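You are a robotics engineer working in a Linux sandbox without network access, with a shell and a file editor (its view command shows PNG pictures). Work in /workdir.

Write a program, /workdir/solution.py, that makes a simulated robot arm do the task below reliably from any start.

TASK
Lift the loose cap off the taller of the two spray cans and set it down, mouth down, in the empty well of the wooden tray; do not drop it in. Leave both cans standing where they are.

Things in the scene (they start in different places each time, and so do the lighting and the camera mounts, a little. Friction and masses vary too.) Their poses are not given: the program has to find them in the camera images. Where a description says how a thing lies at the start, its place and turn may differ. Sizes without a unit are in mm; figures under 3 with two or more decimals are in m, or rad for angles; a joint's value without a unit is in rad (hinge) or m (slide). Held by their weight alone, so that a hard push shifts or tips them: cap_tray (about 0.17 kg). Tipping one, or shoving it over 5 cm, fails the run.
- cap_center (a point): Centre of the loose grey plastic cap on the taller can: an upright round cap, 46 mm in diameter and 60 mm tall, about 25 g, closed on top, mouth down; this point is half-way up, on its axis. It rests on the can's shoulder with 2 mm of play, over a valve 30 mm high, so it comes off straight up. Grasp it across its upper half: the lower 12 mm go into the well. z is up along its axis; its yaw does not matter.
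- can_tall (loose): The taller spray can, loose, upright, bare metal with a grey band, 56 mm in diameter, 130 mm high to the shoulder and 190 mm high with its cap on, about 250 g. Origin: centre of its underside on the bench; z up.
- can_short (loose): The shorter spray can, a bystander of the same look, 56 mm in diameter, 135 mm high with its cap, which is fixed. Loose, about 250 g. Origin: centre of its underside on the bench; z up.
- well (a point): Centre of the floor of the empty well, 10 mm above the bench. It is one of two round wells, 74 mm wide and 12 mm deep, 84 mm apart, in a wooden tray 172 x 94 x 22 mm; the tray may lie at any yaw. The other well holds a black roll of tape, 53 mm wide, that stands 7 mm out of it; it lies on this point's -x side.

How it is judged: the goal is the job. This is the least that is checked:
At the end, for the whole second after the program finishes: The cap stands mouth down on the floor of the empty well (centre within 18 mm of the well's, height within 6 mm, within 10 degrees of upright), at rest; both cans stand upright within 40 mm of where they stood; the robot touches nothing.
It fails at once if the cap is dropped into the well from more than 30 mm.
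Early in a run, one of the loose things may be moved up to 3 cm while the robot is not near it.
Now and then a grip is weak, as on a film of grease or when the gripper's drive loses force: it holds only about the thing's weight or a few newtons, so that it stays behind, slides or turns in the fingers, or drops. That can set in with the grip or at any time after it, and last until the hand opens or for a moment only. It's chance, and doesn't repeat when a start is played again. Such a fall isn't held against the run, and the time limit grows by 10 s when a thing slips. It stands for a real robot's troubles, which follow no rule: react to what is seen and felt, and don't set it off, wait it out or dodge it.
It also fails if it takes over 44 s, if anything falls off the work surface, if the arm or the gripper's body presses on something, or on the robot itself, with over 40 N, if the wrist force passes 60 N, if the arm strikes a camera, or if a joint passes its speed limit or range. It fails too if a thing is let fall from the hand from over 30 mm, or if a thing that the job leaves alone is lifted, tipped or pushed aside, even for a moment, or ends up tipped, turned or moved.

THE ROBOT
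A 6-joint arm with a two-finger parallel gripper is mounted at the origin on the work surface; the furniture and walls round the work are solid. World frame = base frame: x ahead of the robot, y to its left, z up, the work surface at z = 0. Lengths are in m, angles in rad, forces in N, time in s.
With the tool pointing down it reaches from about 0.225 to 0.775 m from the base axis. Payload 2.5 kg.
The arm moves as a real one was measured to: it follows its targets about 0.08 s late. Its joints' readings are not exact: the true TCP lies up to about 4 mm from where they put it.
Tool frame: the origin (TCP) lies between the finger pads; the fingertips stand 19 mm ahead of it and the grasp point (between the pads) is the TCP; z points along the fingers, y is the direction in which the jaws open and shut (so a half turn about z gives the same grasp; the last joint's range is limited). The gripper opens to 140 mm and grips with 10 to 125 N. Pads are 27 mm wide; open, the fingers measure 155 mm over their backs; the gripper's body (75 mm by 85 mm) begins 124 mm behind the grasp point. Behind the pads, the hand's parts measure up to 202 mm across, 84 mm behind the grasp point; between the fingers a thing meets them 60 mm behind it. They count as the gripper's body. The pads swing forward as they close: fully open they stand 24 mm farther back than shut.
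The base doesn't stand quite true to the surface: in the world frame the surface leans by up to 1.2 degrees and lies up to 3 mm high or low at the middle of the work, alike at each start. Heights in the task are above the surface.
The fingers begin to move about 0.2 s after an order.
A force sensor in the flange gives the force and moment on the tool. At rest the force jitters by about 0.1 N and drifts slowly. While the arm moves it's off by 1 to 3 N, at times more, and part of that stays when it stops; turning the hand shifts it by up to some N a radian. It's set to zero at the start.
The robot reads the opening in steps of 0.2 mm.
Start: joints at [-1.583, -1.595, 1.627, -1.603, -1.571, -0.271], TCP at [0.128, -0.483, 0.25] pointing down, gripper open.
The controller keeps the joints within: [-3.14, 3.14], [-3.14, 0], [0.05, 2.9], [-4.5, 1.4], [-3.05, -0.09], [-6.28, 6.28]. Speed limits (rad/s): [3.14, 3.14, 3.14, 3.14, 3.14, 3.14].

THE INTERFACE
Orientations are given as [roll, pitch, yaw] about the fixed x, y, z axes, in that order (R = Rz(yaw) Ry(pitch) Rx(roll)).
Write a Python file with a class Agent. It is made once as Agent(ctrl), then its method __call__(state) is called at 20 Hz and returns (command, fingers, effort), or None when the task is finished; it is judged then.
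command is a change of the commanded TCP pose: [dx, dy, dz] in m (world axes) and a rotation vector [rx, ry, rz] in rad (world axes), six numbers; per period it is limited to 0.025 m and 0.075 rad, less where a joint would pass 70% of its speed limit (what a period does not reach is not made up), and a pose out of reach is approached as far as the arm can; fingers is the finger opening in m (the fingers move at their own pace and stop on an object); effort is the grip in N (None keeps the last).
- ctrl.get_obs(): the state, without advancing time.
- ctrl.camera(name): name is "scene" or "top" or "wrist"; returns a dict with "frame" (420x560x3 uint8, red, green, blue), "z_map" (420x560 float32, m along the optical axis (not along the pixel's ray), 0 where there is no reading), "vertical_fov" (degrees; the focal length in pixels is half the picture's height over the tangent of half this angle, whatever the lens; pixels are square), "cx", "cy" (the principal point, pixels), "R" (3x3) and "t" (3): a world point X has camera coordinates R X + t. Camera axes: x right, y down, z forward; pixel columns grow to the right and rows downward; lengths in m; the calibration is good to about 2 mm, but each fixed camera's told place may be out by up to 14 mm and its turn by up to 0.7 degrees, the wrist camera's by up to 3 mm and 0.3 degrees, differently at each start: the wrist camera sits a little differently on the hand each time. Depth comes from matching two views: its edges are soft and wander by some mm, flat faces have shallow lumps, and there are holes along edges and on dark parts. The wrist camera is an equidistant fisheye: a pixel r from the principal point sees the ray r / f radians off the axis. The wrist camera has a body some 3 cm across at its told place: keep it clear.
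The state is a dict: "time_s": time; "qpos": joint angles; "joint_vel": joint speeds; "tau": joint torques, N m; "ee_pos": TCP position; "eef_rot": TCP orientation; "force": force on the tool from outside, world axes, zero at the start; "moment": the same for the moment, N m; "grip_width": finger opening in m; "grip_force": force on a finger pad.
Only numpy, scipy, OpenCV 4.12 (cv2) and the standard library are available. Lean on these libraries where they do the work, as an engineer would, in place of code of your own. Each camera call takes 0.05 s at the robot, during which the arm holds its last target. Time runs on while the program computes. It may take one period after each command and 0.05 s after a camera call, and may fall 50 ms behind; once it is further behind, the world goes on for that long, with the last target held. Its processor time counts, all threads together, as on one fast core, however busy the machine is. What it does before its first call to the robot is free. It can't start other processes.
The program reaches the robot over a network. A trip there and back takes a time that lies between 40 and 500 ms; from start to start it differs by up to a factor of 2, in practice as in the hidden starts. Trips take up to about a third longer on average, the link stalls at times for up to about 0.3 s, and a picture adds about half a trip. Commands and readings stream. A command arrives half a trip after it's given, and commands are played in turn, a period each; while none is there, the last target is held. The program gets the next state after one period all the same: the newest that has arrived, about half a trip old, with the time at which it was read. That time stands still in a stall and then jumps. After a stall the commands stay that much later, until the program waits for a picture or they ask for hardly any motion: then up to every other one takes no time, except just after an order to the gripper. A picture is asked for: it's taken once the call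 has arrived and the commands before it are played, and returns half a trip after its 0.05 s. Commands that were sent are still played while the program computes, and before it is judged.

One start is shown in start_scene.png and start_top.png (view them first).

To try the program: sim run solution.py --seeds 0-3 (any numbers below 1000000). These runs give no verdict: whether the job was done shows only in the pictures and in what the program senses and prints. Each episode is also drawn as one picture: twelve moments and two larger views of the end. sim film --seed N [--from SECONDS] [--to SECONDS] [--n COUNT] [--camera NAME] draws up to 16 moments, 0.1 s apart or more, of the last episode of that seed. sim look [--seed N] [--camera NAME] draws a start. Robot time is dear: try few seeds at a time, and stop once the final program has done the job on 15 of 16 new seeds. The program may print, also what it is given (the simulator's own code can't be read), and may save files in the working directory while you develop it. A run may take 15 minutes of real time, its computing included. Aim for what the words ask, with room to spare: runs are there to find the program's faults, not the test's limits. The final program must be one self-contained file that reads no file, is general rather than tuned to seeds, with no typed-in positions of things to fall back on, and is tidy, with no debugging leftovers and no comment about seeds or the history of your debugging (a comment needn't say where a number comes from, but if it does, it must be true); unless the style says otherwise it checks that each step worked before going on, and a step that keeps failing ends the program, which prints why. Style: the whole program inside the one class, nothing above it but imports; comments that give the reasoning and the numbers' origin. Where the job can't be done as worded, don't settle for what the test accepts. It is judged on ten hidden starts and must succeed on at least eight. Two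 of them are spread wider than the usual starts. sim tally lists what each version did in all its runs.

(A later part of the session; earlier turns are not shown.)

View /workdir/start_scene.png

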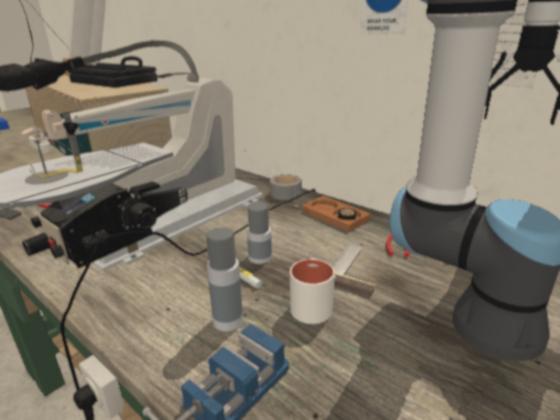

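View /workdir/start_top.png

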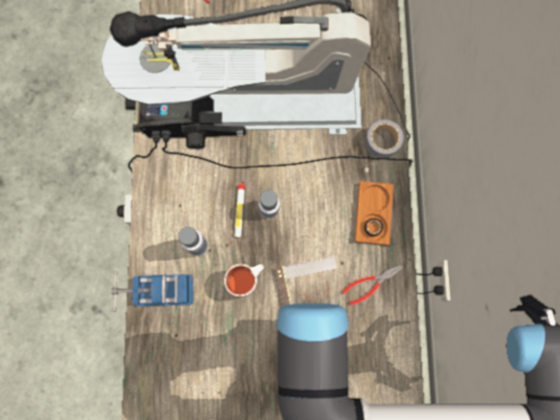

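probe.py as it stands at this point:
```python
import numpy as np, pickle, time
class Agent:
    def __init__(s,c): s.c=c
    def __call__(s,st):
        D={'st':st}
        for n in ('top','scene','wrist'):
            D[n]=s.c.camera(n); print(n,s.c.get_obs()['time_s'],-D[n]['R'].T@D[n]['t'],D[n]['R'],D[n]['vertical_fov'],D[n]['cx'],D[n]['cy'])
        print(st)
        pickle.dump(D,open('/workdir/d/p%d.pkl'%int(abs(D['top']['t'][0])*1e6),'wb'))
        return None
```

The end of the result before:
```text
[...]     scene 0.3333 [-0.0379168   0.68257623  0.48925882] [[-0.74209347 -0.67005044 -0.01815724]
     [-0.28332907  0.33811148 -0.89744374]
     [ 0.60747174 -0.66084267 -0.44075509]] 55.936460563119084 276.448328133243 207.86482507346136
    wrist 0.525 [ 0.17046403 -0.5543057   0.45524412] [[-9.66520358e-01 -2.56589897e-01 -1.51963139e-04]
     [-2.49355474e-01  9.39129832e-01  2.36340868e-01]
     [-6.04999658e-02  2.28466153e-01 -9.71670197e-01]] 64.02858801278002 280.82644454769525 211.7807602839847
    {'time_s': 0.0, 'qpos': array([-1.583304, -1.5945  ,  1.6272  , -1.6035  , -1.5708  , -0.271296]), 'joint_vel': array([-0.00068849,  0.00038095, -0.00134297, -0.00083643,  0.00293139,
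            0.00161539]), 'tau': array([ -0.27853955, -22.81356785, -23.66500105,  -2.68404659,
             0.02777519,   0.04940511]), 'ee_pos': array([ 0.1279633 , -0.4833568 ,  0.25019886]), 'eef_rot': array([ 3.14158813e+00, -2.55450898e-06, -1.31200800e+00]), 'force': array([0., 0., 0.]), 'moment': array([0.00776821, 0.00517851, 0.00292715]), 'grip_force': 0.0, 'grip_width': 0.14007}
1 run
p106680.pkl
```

```bash
cd /workdir; cat > u.py <<'E'
import numpy as np, cv2, pickle
def cloud(c,fish=False):
    z=c['z_map'];h,w=z.shape;f=h/2/np.tan(np.radians(c['vertical_fov'])/2)
    u,v=np.meshgrid((np.arange(w)-c['cx'])/f,(np.arange(h)-c['cy'])/f)
    if fish:
        r=np.hypot(u,v)+1e-9;k=np.tan(r)/r;u=u*k;v=v*k
    P=np.dstack([u*z,v*z,z]);return (P-c['t'])@c['R'],z>0
def hm(c,fish=False,x=(-.3,1.0),y=(-.9,.6),res=.002,zr=(-.02,.45)):
    P,ok=cloud(c,fish);P=P[ok];C=c['frame'][ok][:,::-1];o=np.argsort(P[:,2]);P=P[o];C=C[o]
    i=((x[1]-P[:,0])/res).astype(int);j=((y[1]-P[:,1])/res).astype(int);H=int((x[1]-x[0])/res);W=int((y[1]-y[0])/res)
    m=(i>=0)&(i<H)&(j>=0)&(j<W);A=np.zeros((H,W,3),np.uint8);Z=np.zeros((H,W),np.uint8)
    A[i[m],j[m]]=C[m];Z[i[m],j[m]]=np.clip((P[m,2]-zr[0])/(zr[1]-zr[0])*255,1,255)
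    Zc=cv2.applyColorMap(Z,cv2.COLORMAP_TURBO);Zc[Z==0]=0
    return np.hstack([A,Zc])
def zi(c,fish=False,zr=(-.02,.2)):
    P,ok=cloud(c,fish);Z=np.clip((P[...,2]-zr[0])/(zr[1]-zr[0])*255,0,255).astype(np.uint8)
    Z=cv2.applyColorMap(Z,cv2.COLORMAP_TURBO);Z[~ok]=0;return np.hstack([c['frame'][...,::-1],Z])
E
python3 -c "
from u import *
D=pickle.load(open('d/p106680.pkl','rb'))
cv2.imwrite('m.png',np.vstack([hm(D['top']),hm(D['scene'])]))
cv2.imwrite('m2.png',np.vstack([zi(D['top']),zi(D['scene']),zi(D['wrist'],True)]))
P,ok=cloud(D['scene']);print(P[100,300],P[50,400],P[20,200],P[45,150],P[65,40])
P,ok=cloud(D['top']);print(P[195,378],P[190,320],P[176,193],P[300,260],P[200,150],P[240,400],P[350,150])
"
```

View /workdir/m.png

View /workdir/m2.png

```text
[ 0.95782632 -0.55008581  0.18292132] [ 0.56742858 -0.56238857  0.38002173] [ 1.55196296 -0.55974342  0.46962726] [-0.0379168   0.68257623  0.48925882] [0.7798446  0.41149458 0.41432102]
[ 0.480664   -0.17858123  0.00350077] [ 0.45680557 -0.00286816  0.18172366] [0.51132526 0.31884033 0.13201687] [ 0.19846045  0.15486495 -0.01645087] [ 0.4802518   0.45960793 -0.00602326] [ 0.35523123 -0.23562136 -0.01254388] [ 0.07218741  0.45030256 -0.01581317]
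```

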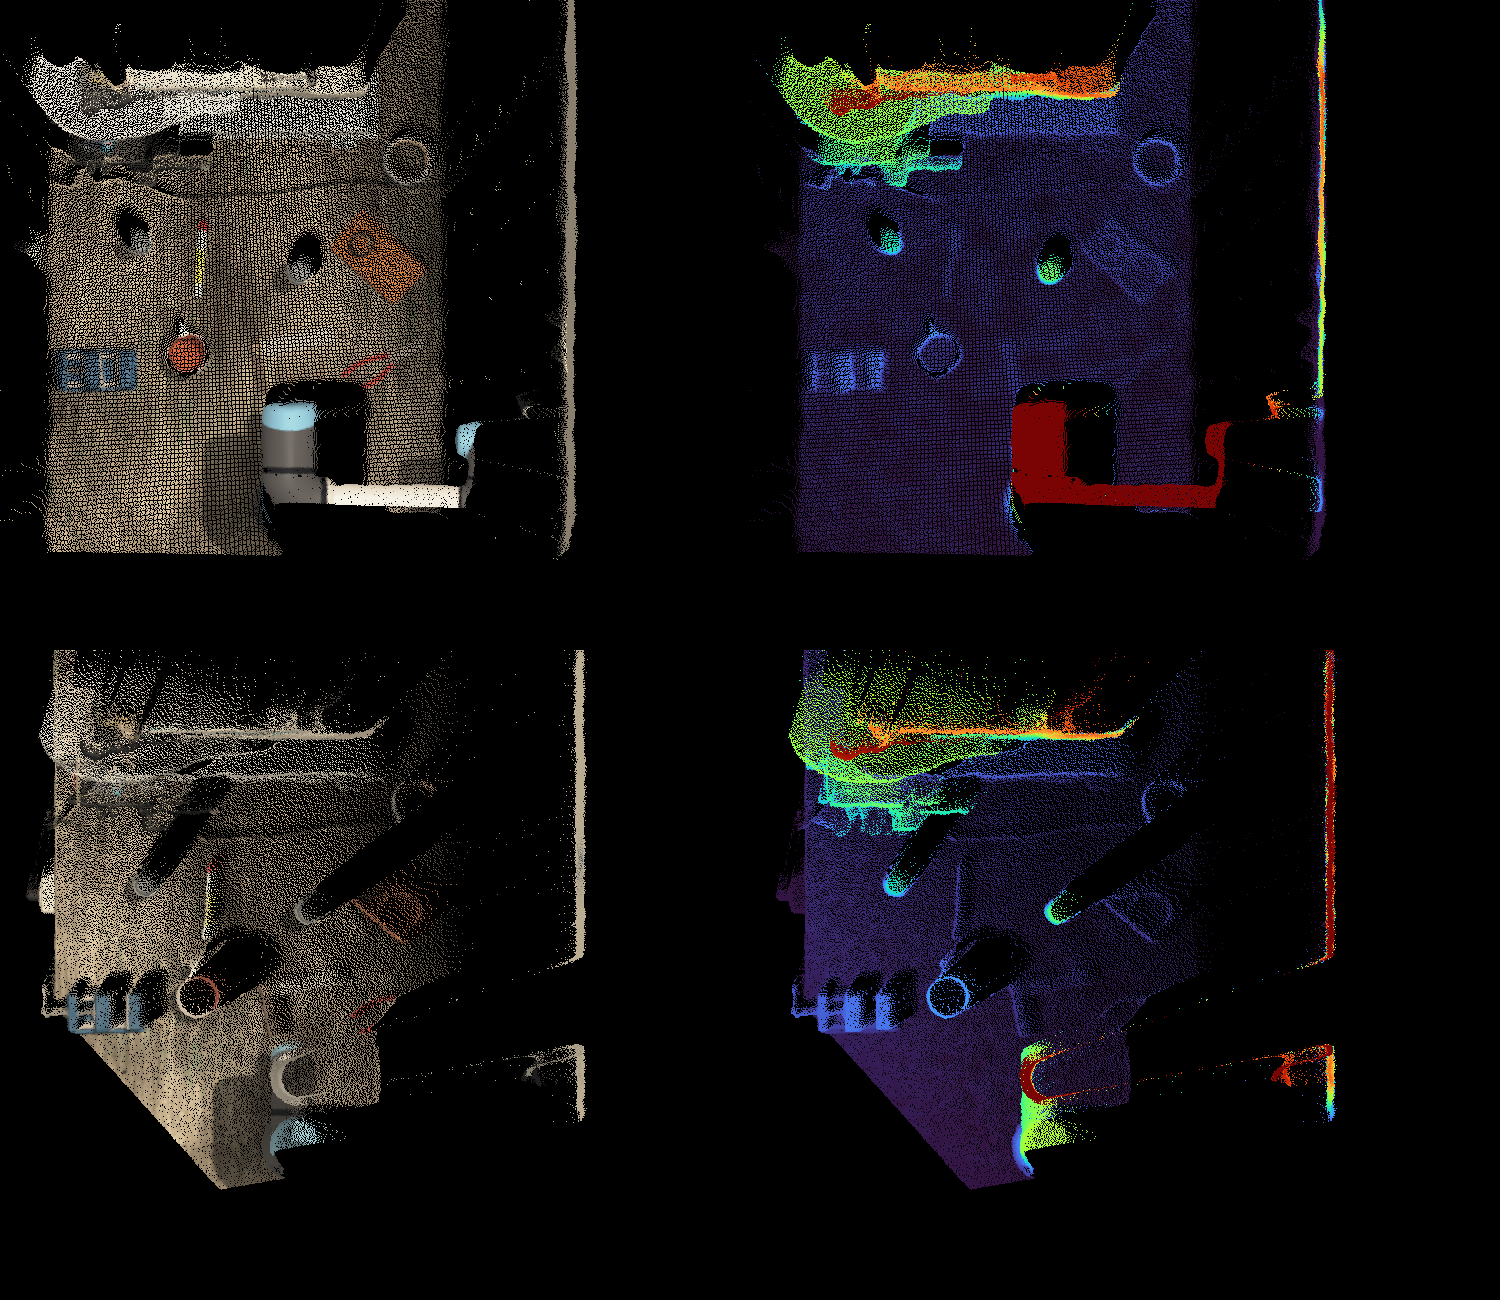

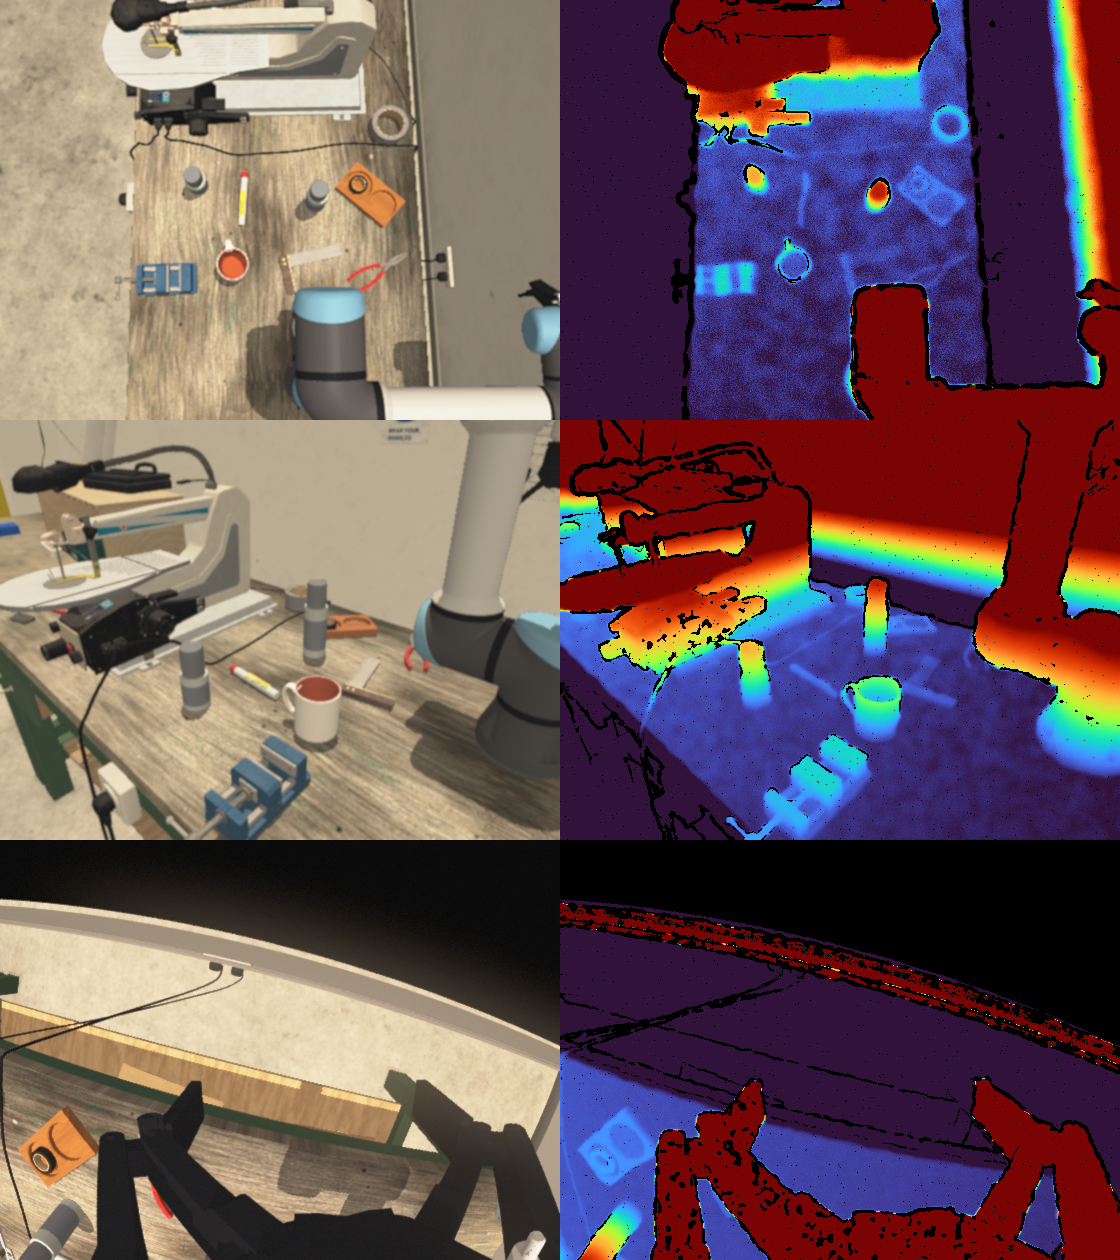

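```bash
cd /workdir; cat > probe.py <<'E'
import numpy as np, pickle
from scipy.spatial.transform import Rotation as Ro
def cloud(c,fish=False):
    z=c['z_map'];h,w=z.shape;f=h/2/np.tan(np.radians(c['vertical_fov'])/2)
    u,v=np.meshgrid((np.arange(w)-c['cx'])/f,(np.arange(h)-c['cy'])/f)
    if fish:
        r=np.hypot(u,v)+1e-9;k=np.tan(r)/r;u=u*k;v=v*k
    P=np.dstack([u*z,v*z,z]);return (P-c['t'])@c['R'],z>0
class Agent:
    def __init__(s,c):
        s.c=c;s.st=c.get_obs();s.p=s.st['ee_pos'].copy();s.R=Ro.from_euler('xyz',s.st['eef_rot']);s.w=.14;s.g=s.run();s.D=[];s.L=[]
    def __call__(s,st):
        s.st=st;s.L.append((st,s.p.copy()))
        d=next(s.g,None)
        if d is None:
            pickle.dump((s.D,s.L),open('/workdir/d/probe2.pkl','wb'));return None
        return d,s.w,25
    def mv(s,p,yaw,v=.35):
        R=Ro.from_euler('xyz',[np.pi,0,yaw]);d=np.r_[np.array(p)-s.p,(R*s.R.inv()).as_rotvec()]
        n=int(max(np.linalg.norm(d[:3])/v,np.linalg.norm(d[3:])/1.1,.25)*1.5/.05)+1
        t=np.linspace(0,1,n+1)
        for k in np.diff(3*t*t-2*t**3):
            s.p=s.p+d[:3]*k; yield d*k
        s.R=R
    def wait(s,n):
        for _ in range(n): yield np.zeros(6)
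    def pic(s):
        yield from s.wait(6)
        c=s.c.camera('wrist');c['st']=s.c.get_obs();s.D.append(c);print(c['st']['time_s'],c['st']['ee_pos']-s.p,c['st']['grip_width'],c['st']['grip_force'],c['st']['force']);return c
    def run(s):
        s.w=.085
        yield from s.mv([.22,-.38,.28],-1.1)
        yield from s.mv([.37,-.16,.26],0)
        yield from s.pic()
        xy=np.array([.457,0])
        for dx,z in((-.04,.27),(0,.225)):
            yield from s.mv([xy[0]+dx,xy[1],z],0)
            c=yield from s.pic()
            P,ok=cloud(c,True);P=P[ok&(np.hypot(*(P[...,:2]-xy).T).T<.04)&(P[...,2]>.17)&(P[...,2]<.2)]
            top=np.percentile(P[:,2],70);P=P[P[:,2]>top-.004];xy=P[:,:2].mean(0);print(xy,top)
        yield from s.mv([*xy,top-.012],0,.1)
        yield from s.pic()
        s.w=0.03
        yield from s.wait(16)
        yield from s.pic()
        yield from s.mv([*xy,top+.05],0,.1)
        yield from s.pic()
        yield from s.mv([.455,-.185,.24],0)
        yield from s.pic()
        yield from s.mv([.455,-.185,.11],0)
        yield from s.pic()
        yield from s.mv([.455,-.185,.085],0)
        yield from s.pic()
E
sim run probe.py --seeds 1; python3 -c "
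from u import *
D,L=pickle.load(open('d/probe2.pkl','rb'))
I=[zi(c,True,(-.02,.28)) for c in D]
cv2.imwrite('m.png',np.vstack([np.hstack(I[k:k+2]) for k in (0,2,4,6)]))
np.set_printoptions(precision=4,suppress=True,linewidth=150)
for s,p in L[::3]: print(round(s['time_s'],2),s['ee_pos'],s['ee_pos']-p,s['force'].round(1),round(s['grip_width'],4),round(s['grip_force'],1))
"
```

View /workdir/m.png

```text
seed 1: ran (13.39 s)
  peaks (forces smoothed over 0.04 s; joint_speed as a share of its limit): {'wrist_N': 2.93, 'joint_speed': 0.27}
  printed:
    2.6583 [ 6.00979051e-06 -1.95048703e-06  4.11825350e-06] 0.08510000000000001 0.0 [ 1.63784934  7.07107406 -0.27199853]
    3.8917 [-5.01595967e-07  1.02884466e-05 -4.07940476e-06] 0.08510000000000001 0.0 [ 2.35753585  6.98852164 -0.49800815]
    [ 0.46798406 -0.01597559] 0.1891531500477553
    4.7917 [ 4.84331385e-06 -2.50532315e-06 -7.19922269e-06] 0.08510000000000001 0.0 [1.70846079 6.75248778 0.06216957]
    [ 0.46925719 -0.0165213 ] 0.1897077469312567
    6.0667 [-3.05900748e-06 -1.83378021e-06 -2.68470527e-06] 0.08510000000000001 0.0 [1.57607662 6.87356888 0.27207982]
    7.3333 [ 1.07766196e-04 -7.52046168e-05  1.55875678e-04] 0.04508 25.92439297306555 [1.89170301 6.69514597 2.12067734]
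    8.8 [-1.18277560e-05  6.81456527e-06 -3.10484066e-05] 0.04508 25.804844147723998 [ 1.49715466  7.03334011 -0.72201727]
    10.0667 [-9.17594507e-06  6.30295764e-06 -2.41352330e-05] 0.04508 25.79668231949654 [ 1.40126618  7.32682301 -0.31672318]
    11.1583 [-1.08858913e-05  1.48284991e-05 -3.05586425e-05] 0.04508 25.80128295610848 [ 2.60197416  7.40524359 -0.50573859]
    12.05 [-1.19622186e-05  8.47656340e-06 -2.27512732e-05] 0.04508 25.80058600819939 [ 1.80039534  6.55520787 -0.51070689]
seed 1 drawn, picture: /workdir/pics/film_2_1.png
1 run
0.0 [ 0.128  -0.4834  0.2502] [0. 0. 0.] [0. 0. 0.] 0.1401 0.0
0.12 [ 0.1285 -0.4827  0.2503] [-0.0119 -0.0133 -0.0039] [-0.2  0.   0. ] 0.1401 0.0
0.26 [ 0.1393 -0.4705  0.2536] [-0.0294 -0.0329 -0.0098] [-0.3 -0.3 -1.4] 0.1378 0.0
0.41 [ 0.1665 -0.4403  0.2625] [-0.0327 -0.037  -0.0108] [-0.1  0.3  0.8] 0.101 0.0
0.56 [ 0.1954 -0.4079  0.272 ] [-0.023  -0.0262 -0.0075] [2.2 2.3 1.3] 0.0851 0.0
0.71 [ 0.2163 -0.3844  0.279 ] [-0.0055 -0.007  -0.0007] [ 1.8  2.4 -0.9] 0.0851 0.0
0.86 [ 0.2215 -0.3779  0.2799] [-0.0089 -0.0132  0.0013] [-0.1  0.5 -0.3] 0.0851 0.0
1.0 [ 0.2286 -0.3675  0.2788] [-0.0162 -0.0239  0.0021] [0.6 0.2 1.2] 0.0851 0.0
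1.16 [ 0.2428 -0.3466  0.2769] [-0.0204 -0.0301  0.0027] [ 0.1  0.6 -1.1] 0.0851 0.0
1.31 [ 0.2608 -0.3203  0.2746] [-0.0233 -0.0344  0.0031] [1.1 2.9 1.6] 0.0851 0.0
1.47 [ 0.2822 -0.2891  0.2718] [-0.0237 -0.035   0.0032] [ 2.5  3.8 -1.1] 0.0851 0.0
1.61 [ 0.3019 -0.2602  0.2691] [-0.0248 -0.0367  0.0033] [ 1.3  6.4 -1.4] 0.0851 0.0
1.76 [ 0.323  -0.2292  0.2664] [-0.0222 -0.0328  0.0031] [ 1.2  4.7 -0.1] 0.0851 0.0
1.91 [ 0.3419 -0.2014  0.2638] [-0.0176 -0.026   0.0024] [3.1 6.4 1.2] 0.0851 0.0
2.06 [ 0.3571 -0.179   0.2618] [-0.0111 -0.0164  0.0015] [ 1.4  6.7 -0.4] 0.0851 0.0
2.21 [ 0.3668 -0.1646  0.2604] [-0.0032 -0.0046  0.0004] [ 3.3  8.1 -0.6] 0.0851 0.0
2.37 [ 0.3699 -0.16    0.26  ] [-0.0001 -0.      0.    ] [ 2.1  7.1 -0.3] 0.0851 0.0
2.68 [ 0.37 -0.16  0.26] [-0.0006 -0.002  -0.0001] [ 1.9  7.2 -0.2] 0.0851 0.0
2.86 [ 0.3706 -0.1578  0.2601] [-0.0076 -0.0258 -0.0017] [ 1.5  5.5 -0.9] 0.0851 0.0
3.0 [ 0.3766 -0.1379  0.2613] [-0.0146 -0.05   -0.0032] [ 0.5  4.8 -0.4] 0.0851 0.0
3.15 [ 0.3888 -0.0969  0.2639] [-0.016  -0.0554 -0.0035] [2.2 6.6 0.6] 0.0851 0.0
3.31 [ 0.4032 -0.0478  0.2671] [-0.0115 -0.04   -0.0024] [ 1.5  8.4 -0.4] 0.0851 0.0
3.45 [ 0.4132 -0.0134  0.2692] [-0.0038 -0.0134 -0.0008] [2.3 8.8 0.8] 0.0851 0.0
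3.6 [ 0.4169 -0.0003  0.27  ] [-0.0001 -0.0003  0.    ] [ 2.6  7.6 -0.7] 0.0851 0.0
3.93 [0.417 0.    0.27 ] [-0.0022  0.0007  0.0019] [ 2.   7.2 -0.4] 0.0851 0.0
4.1 [ 0.4197 -0.0008  0.2681] [-0.0228  0.0072  0.0206] [0.2 7.8 0.7] 0.0851 0.0
4.24 [ 0.4392 -0.0069  0.2511] [-0.0266  0.0084  0.0242] [1.6 7.  0.1] 0.0851 0.0
4.38 [ 0.4618 -0.0141  0.2302] [-0.0062  0.0019  0.0052] [ 3.6  7.  -1.1] 0.0851 0.0
4.54 [ 0.4678 -0.016   0.2248] [-0.0002  0.     -0.0002] [ 2.   6.5 -0.3] 0.0851 0.0
4.9 [ 0.468 -0.016  0.225] [-0.0001  0.      0.0023] [1.7 6.6 0.2] 0.0851 0.0
5.05 [ 0.4681 -0.016   0.2225] [-0.0002  0.0001  0.0098] [1.4 6.9 0.7] 0.0851 0.0
5.19 [ 0.4684 -0.0161  0.2136] [-0.0003  0.0001  0.0146] [2.  6.8 1.4] 0.0851 0.0
5.35 [ 0.4685 -0.0162  0.2001] [-0.0005  0.0002  0.0141] [1.7 6.1 0.2] 0.0851 0.0
5.5 [ 0.469  -0.0164  0.1883] [-0.0003  0.0001  0.01  ] [ 1.9  6.4 -0.1] 0.0851 0.0
5.66 [ 0.4691 -0.0165  0.1791] [-0.0001  0.      0.0014] [ 1.6  7.  -0.3] 0.0851 0.0
5.79 [ 0.4692 -0.0165  0.1777] [-0.  0. -0.] [1.7 6.7 0.2] 0.0851 0.0
6.16 [ 0.4693 -0.0165  0.1777] [ 0.  0. -0.] [1.9 6.7 0.4] 0.0851 0.0
6.31 [ 0.4693 -0.0165  0.1777] [ 0.  0. -0.] [1.8 6.7 0.7] 0.0851 0.0
6.45 [ 0.4693 -0.0165  0.1777] [ 0.  0. -0.] [1.7 6.7 0.3] 0.0626 0.0
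6.6 [ 0.4694 -0.0166  0.1779] [ 0.0001 -0.0001  0.0002] [2.  6.8 2.2] 0.0451 25.9
6.74 [ 0.4694 -0.0166  0.1779] [ 0.0001 -0.0001  0.0002] [1.9 6.6 2.3] 0.0451 25.9
6.91 [ 0.4694 -0.0166  0.1779] [ 0.0001 -0.0001  0.0001] [1.8 6.5 2.4] 0.0451 25.9
7.06 [ 0.4694 -0.0166  0.1779] [ 0.0001 -0.0001  0.0002] [1.8 6.7 2.2] 0.0451 25.9
7.41 [ 0.4694 -0.0166  0.1779] [ 0.0001 -0.0001 -0.0003] [1.9 6.5 2.4] 0.0451 25.9
7.55 [ 0.4692 -0.0166  0.1782] [-0.     -0.     -0.0066] [ 1.9  6.4 -0.5] 0.0451 25.8
7.7 [ 0.4692 -0.0165  0.1837] [-0.0001  0.     -0.0131] [ 2.2  6.5 -0.5] 0.0451 25.8
7.85 [ 0.4692 -0.0165  0.195 ] [-0.      0.     -0.0162] [ 1.4  7.6 -0.8] 0.0451 25.8
8.0 [ 0.4693 -0.0165  0.2092] [-0.      0.     -0.0159] [1.9 7.2 0.1] 0.0451 25.8
8.13 [ 0.4693 -0.0165  0.2218] [ 0.     -0.     -0.0138] [ 2.5  7.3 -0.2] 0.0451 25.8
8.3 [ 0.4693 -0.0165  0.2343] [ 0.0001 -0.     -0.0054] [1.4 7.  0.6] 0.0451 25.8
8.46 [ 0.4693 -0.0165  0.2395] [ 0.0001 -0.     -0.0002] [ 1.7  7.  -0.3] 0.0451 25.8
8.6 [ 0.4693 -0.0165  0.2397] [ 0.  0. -0.] [ 1.6  7.2 -0.6] 0.0451 25.8
8.96 [ 0.4692 -0.0169  0.2397] [ 0.0014  0.0172 -0.    ] [ 1.3  8.  -0.7] 0.0451 25.8
9.11 [ 0.4679 -0.0325  0.2398] [ 0.0037  0.0433 -0.    ] [ 1.5  7.8 -0.1] 0.0451 25.8
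9.25 [ 0.4649 -0.0697  0.2398] [ 0.0049  0.056  -0.0001] [2.8 8.2 0.3] 0.0451 25.8
9.42 [ 0.4604 -0.1231  0.2399] [ 0.0039  0.0444 -0.0001] [ 1.6  7.8 -0.8] 0.0451 25.8
9.56 [ 0.457  -0.1622  0.2399] [ 0.002   0.0228 -0.0001] [2.5 6.4 0.2] 0.0451 25.8
9.71 [ 0.4551 -0.1836  0.2399] [ 0.0001  0.0014 -0.0001] [2.2 6.1 0.1] 0.0451 25.8
9.86 [ 0.455  -0.1851  0.2399] [-0.     -0.0001 -0.0001] [ 1.4  7.3 -0. ] 0.0451 25.8
10.22 [ 0.4551 -0.1851  0.2396] [ 0.0001 -0.0001  0.0199] [1.8 6.7 0.7] 0.0451 25.8
10.36 [ 0.4554 -0.1853  0.2236] [ 0.0004 -0.0003  0.0486] [3.  6.7 2.2] 0.0451 25.8
10.51 [ 0.4553 -0.1852  0.1814] [ 0.0003 -0.0002  0.0511] [ 3.2  5.6 -0.5] 0.0451 25.8
10.68 [ 0.455  -0.185   0.1335] [-0.      0.      0.0235] [ 1.3  6.1 -0.9] 0.0451 25.8
10.82 [ 0.4545 -0.1847  0.1114] [-0.0005  0.0003  0.0014] [ 1.8  7.7 -2.1] 0.0451 25.8
10.96 [ 0.4549 -0.1849  0.1099] [-0.0001  0.0001 -0.0001] [ 2.6  7.5 -0. ] 0.0451 25.8
11.3 [ 0.455  -0.185   0.1099] [ 0.     -0.      0.0078] [ 2.4  7.4 -0. ] 0.0451 25.8
11.47 [ 0.4551 -0.1851  0.1035] [ 0.0001 -0.0001  0.0146] [3.  6.6 0.2] 0.0451 25.8
11.61 [ 0.455  -0.185   0.0913] [-0.      0.      0.0063] [ 1.3  7.  -0.9] 0.0451 25.8
11.76 [ 0.4548 -0.1849  0.0851] [-0.0002  0.0001  0.0001] [ 2.2  6.9 -0.9] 0.0451 25.8
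```

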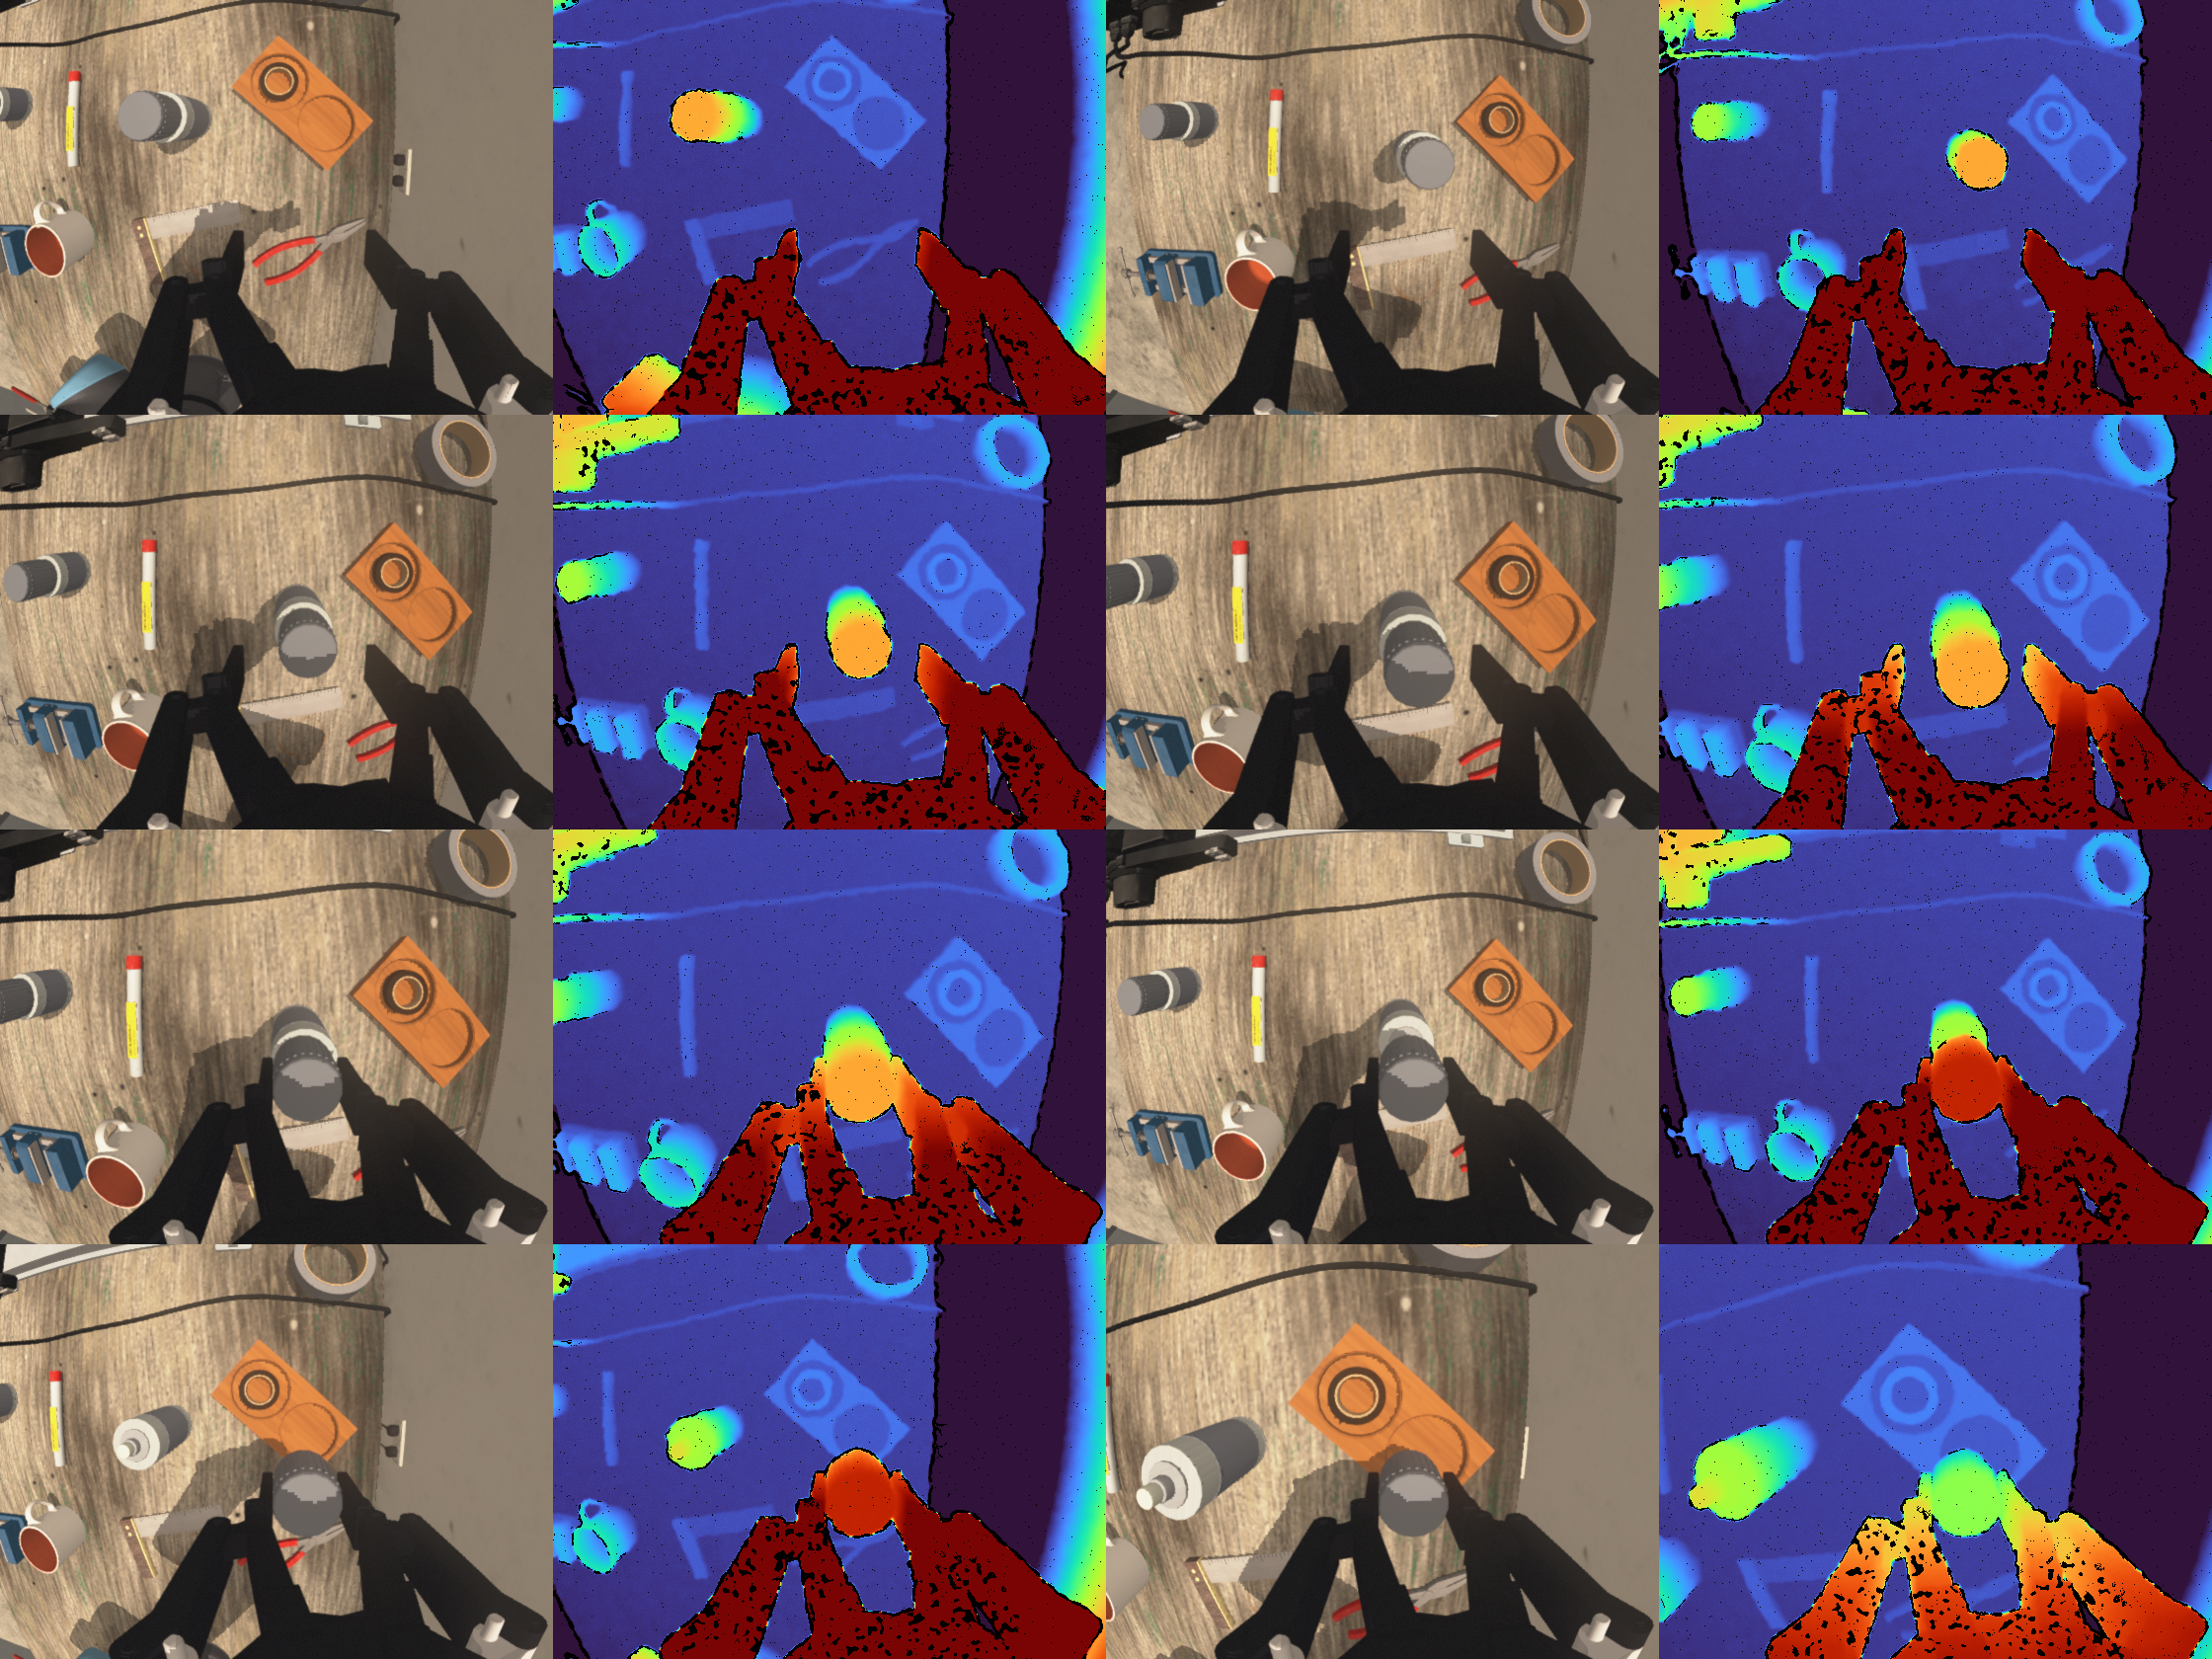

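```bash
cd /workdir; cat > a.py <<'E'
from u import *
from scipy.spatial.transform import Rotation as Ro
np.set_printoptions(precision=4,suppress=True,linewidth=150)
D,L=pickle.load(open('d/probe2.pkl','rb'))
ims=[]
for k,c in enumerate(D):
    P,ok=cloud(c,True);R=Ro.from_euler('xyz',c['st']['eef_rot']).as_matrix();p=c['st']['ee_pos']
    Q=P[ok&(abs(P[...,2])<.03)]
    for t in (.01,.005,.003,.002):
        A=np.c_[Q[:,:2]-[.45,0],np.ones(len(Q))];co=np.linalg.lstsq(A,Q[:,2],rcond=None)[0];r=Q[:,2]-A@co;Q=Q[abs(r)<t]
    T=(P-p)@R
    print(k,(-c['R'].T@c['t']-p)@R,co,r.std())
    for sg in(-1,1):
        m=ok&(abs(T[...,0])<.02)&(sg*T[...,1]>.03)&(sg*T[...,1]<.07)&(T[...,2]>-.025)&(T[...,2]<.02)
        if k<4: print('   ',m.sum(),np.percentile(T[m][:,1],[5,25,50,75,95]),np.percentile(T[m][:,0],[5,50,95]),T[m][:,2].max())
    m=ok&(np.hypot(T[...,0],T[...,1])<.03)&(abs(T[...,2]+.012)<.004)&(c['frame'].max(2)>60)
    if m.any():print('   cap',T[m].mean(0),T[m].min(0),T[m].max(0))
    if k in(0,3,6):
        row=[]
        for a,b,mm in((1,2,ok),(0,2,ok&(abs(T[...,1])<.012)),(1,0,ok&(abs(T[...,2]-.02)<.045))):
            A=np.full((600,600,3),255,np.uint8);q=T[mm];i=(q[:,b]*2500+350).astype(int);j=(q[:,a]*2500+300).astype(int);m=(i>=0)&(i<600)&(j>=0)&(j<600)
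            A[::25]=230;A[:,::25]=230;A[350]=(0,0,255);A[:,300]=(0,0,255);A[i[m],j[m]]=c['frame'][mm][m][:,::-1];row.append(A)
        ims.append(np.hstack(row))
cv2.imwrite('m.png',np.vstack(ims))
H=cv2.cvtColor(D[7]['frame'],cv2.COLOR_RGB2HSV)
cv2.imwrite('m2.png',np.vstack([np.hstack([D[7]['frame'][...,::-1],cv2.applyColorMap(np.clip(H[...,0]*8.,0,255).astype('u1'),20)]),np.hstack([cv2.applyColorMap(H[...,i].copy(),20) for i in(1,2)])]))
for p in((270,310),(245,305),(222,305),(160,310),(200,280),(100,100),(300,400),(250,355)):print(p,H[p],D[7]['frame'][p])
for i,p,q in((1,(200,385),(264,232)),(2,(210,330),(255,228)),(3,(178,395),(253,240)),(4,(210,375),(275,242)),(5,(200,365),(267,245)),(6,(182,372),(270,238))):
    H=cv2.cvtColor(cv2.imread(f'pics/look_{i}.png'),cv2.COLOR_BGR2HSV);print(H[p],H[q],np.percentile(H[310:400,140:280].reshape(-1,3),[1,50,99],axis=0).ravel())
E
python3 a.py
```

View /workdir/m.png

View /workdir/m2.png

```text
0 [ 0.0795 -0.0229 -0.205 ] [ 0.0092 -0.006  -0.0031] 0.0009784078953193004
    375 [-0.0553 -0.0503 -0.0474 -0.0464 -0.0455] [-0.0129  0.009   0.0123] 0.019921857265383185
    715 [0.0383 0.0388 0.0394 0.0402 0.0459] [-0.012   0.0025  0.0124] 0.01990178712463272
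1 [ 0.0795 -0.0229 -0.205 ] [ 0.0109 -0.0082 -0.0024] 0.0009909099430429546
    369 [-0.0533 -0.0498 -0.0471 -0.0463 -0.0456] [-0.0119  0.0099  0.0123] 0.019698665064043767
    730 [0.0384 0.0388 0.0393 0.0403 0.0461] [-0.0113  0.0024  0.0124] 0.019870789302896593
2 [ 0.0795 -0.0229 -0.205 ] [ 0.011  -0.0084 -0.0018] 0.0009278799436231541
    353 [-0.0542 -0.0499 -0.0472 -0.0463 -0.0458] [-0.0118  0.0094  0.0126] 0.018278647008312714
    725 [0.0382 0.0388 0.0392 0.0402 0.045 ] [-0.0117  0.0031  0.0124] 0.0198929007114123
3 [ 0.0795 -0.0229 -0.205 ] [ 0.0109 -0.0084 -0.0015] 0.0008797949851359376
    350 [-0.0539 -0.0502 -0.0469 -0.0463 -0.0456] [-0.011   0.0096  0.0127] 0.018645516111670278
    697 [0.0384 0.0388 0.0392 0.0403 0.0455] [-0.0118  0.0029  0.0124] 0.019696049126441517
   cap [ 0.0003 -0.0003 -0.0118] [-0.0241 -0.0216 -0.0141] [ 0.0207  0.0223 -0.008 ]
4 [ 0.0795 -0.0229 -0.205 ] [ 0.0109 -0.0083 -0.0016] 0.0008769614454315757
   cap [ 0.0007 -0.004  -0.0118] [-0.0239 -0.0266 -0.0158] [ 0.0214  0.0287 -0.008 ]
5 [ 0.0795 -0.0229 -0.2051] [ 0.0111 -0.0083 -0.0019] 0.0009486671812069954
   cap [ 0.0009 -0.0038 -0.0118] [-0.024  -0.0266 -0.016 ] [ 0.0216  0.0288 -0.008 ]
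6 [ 0.0795 -0.0229 -0.205 ] [ 0.0097 -0.0067 -0.0022] 0.0009546343452250674
   cap [ 0.0009 -0.0041 -0.0118] [-0.0229 -0.0265 -0.0159] [ 0.0215  0.0184 -0.008 ]
7 [ 0.0795 -0.0229 -0.205 ] [ 0.0095 -0.0069 -0.0016] 0.0008201565034768013
   cap [ 0.0007 -0.004  -0.0118] [-0.0239 -0.0259 -0.0158] [ 0.0214  0.0255 -0.008 ]
8 [ 0.0795 -0.0229 -0.205 ] [ 0.0094 -0.0069 -0.0015] 0.0007956615122286743
   cap [ 0.0007 -0.0039 -0.0118] [-0.0239 -0.026  -0.0159] [ 0.0213  0.0287 -0.008 ]
(270, 310) [ 15  30 103] [103  97  91]
(245, 305) [ 14  30 170] [170 159 150]
(222, 305) [ 12  46 100] [100  89  82]
(160, 310) [ 13 177 229] [229 141  70]
(200, 280) [ 13 176 226] [226 139  70]
(100, 100) [ 16  77 188] [188 161 131]
(300, 400) [ 0 21 37] [37 34 34]
(250, 355) [ 7 79 55] [55 42 38]
[ 13 175 219] [  8 183 237] [ 16.  63.  76.  18.  76. 177.  26.  87. 225.]
[ 15 172 217] [  7 177 141] [ 16.  56. 124.  18.  68. 180.  26.  78. 225.]
[ 14 161 215] [  8 173 242] [ 15.  48. 122.  17.  59. 175.  26.  70. 221.]
[ 16 162 239] [  9 178 242] [ 16.  37. 130.  18.  66. 187. 104.  88. 232.]
[ 14 174 228] [ 10 175 244] [ 15.  55. 110.  17.  75. 196.  26.  86. 237.]
[ 15 157 227] [  8 173 233] [ 14.  26.  64.  17.  58. 169.  30.  70. 217.]
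```

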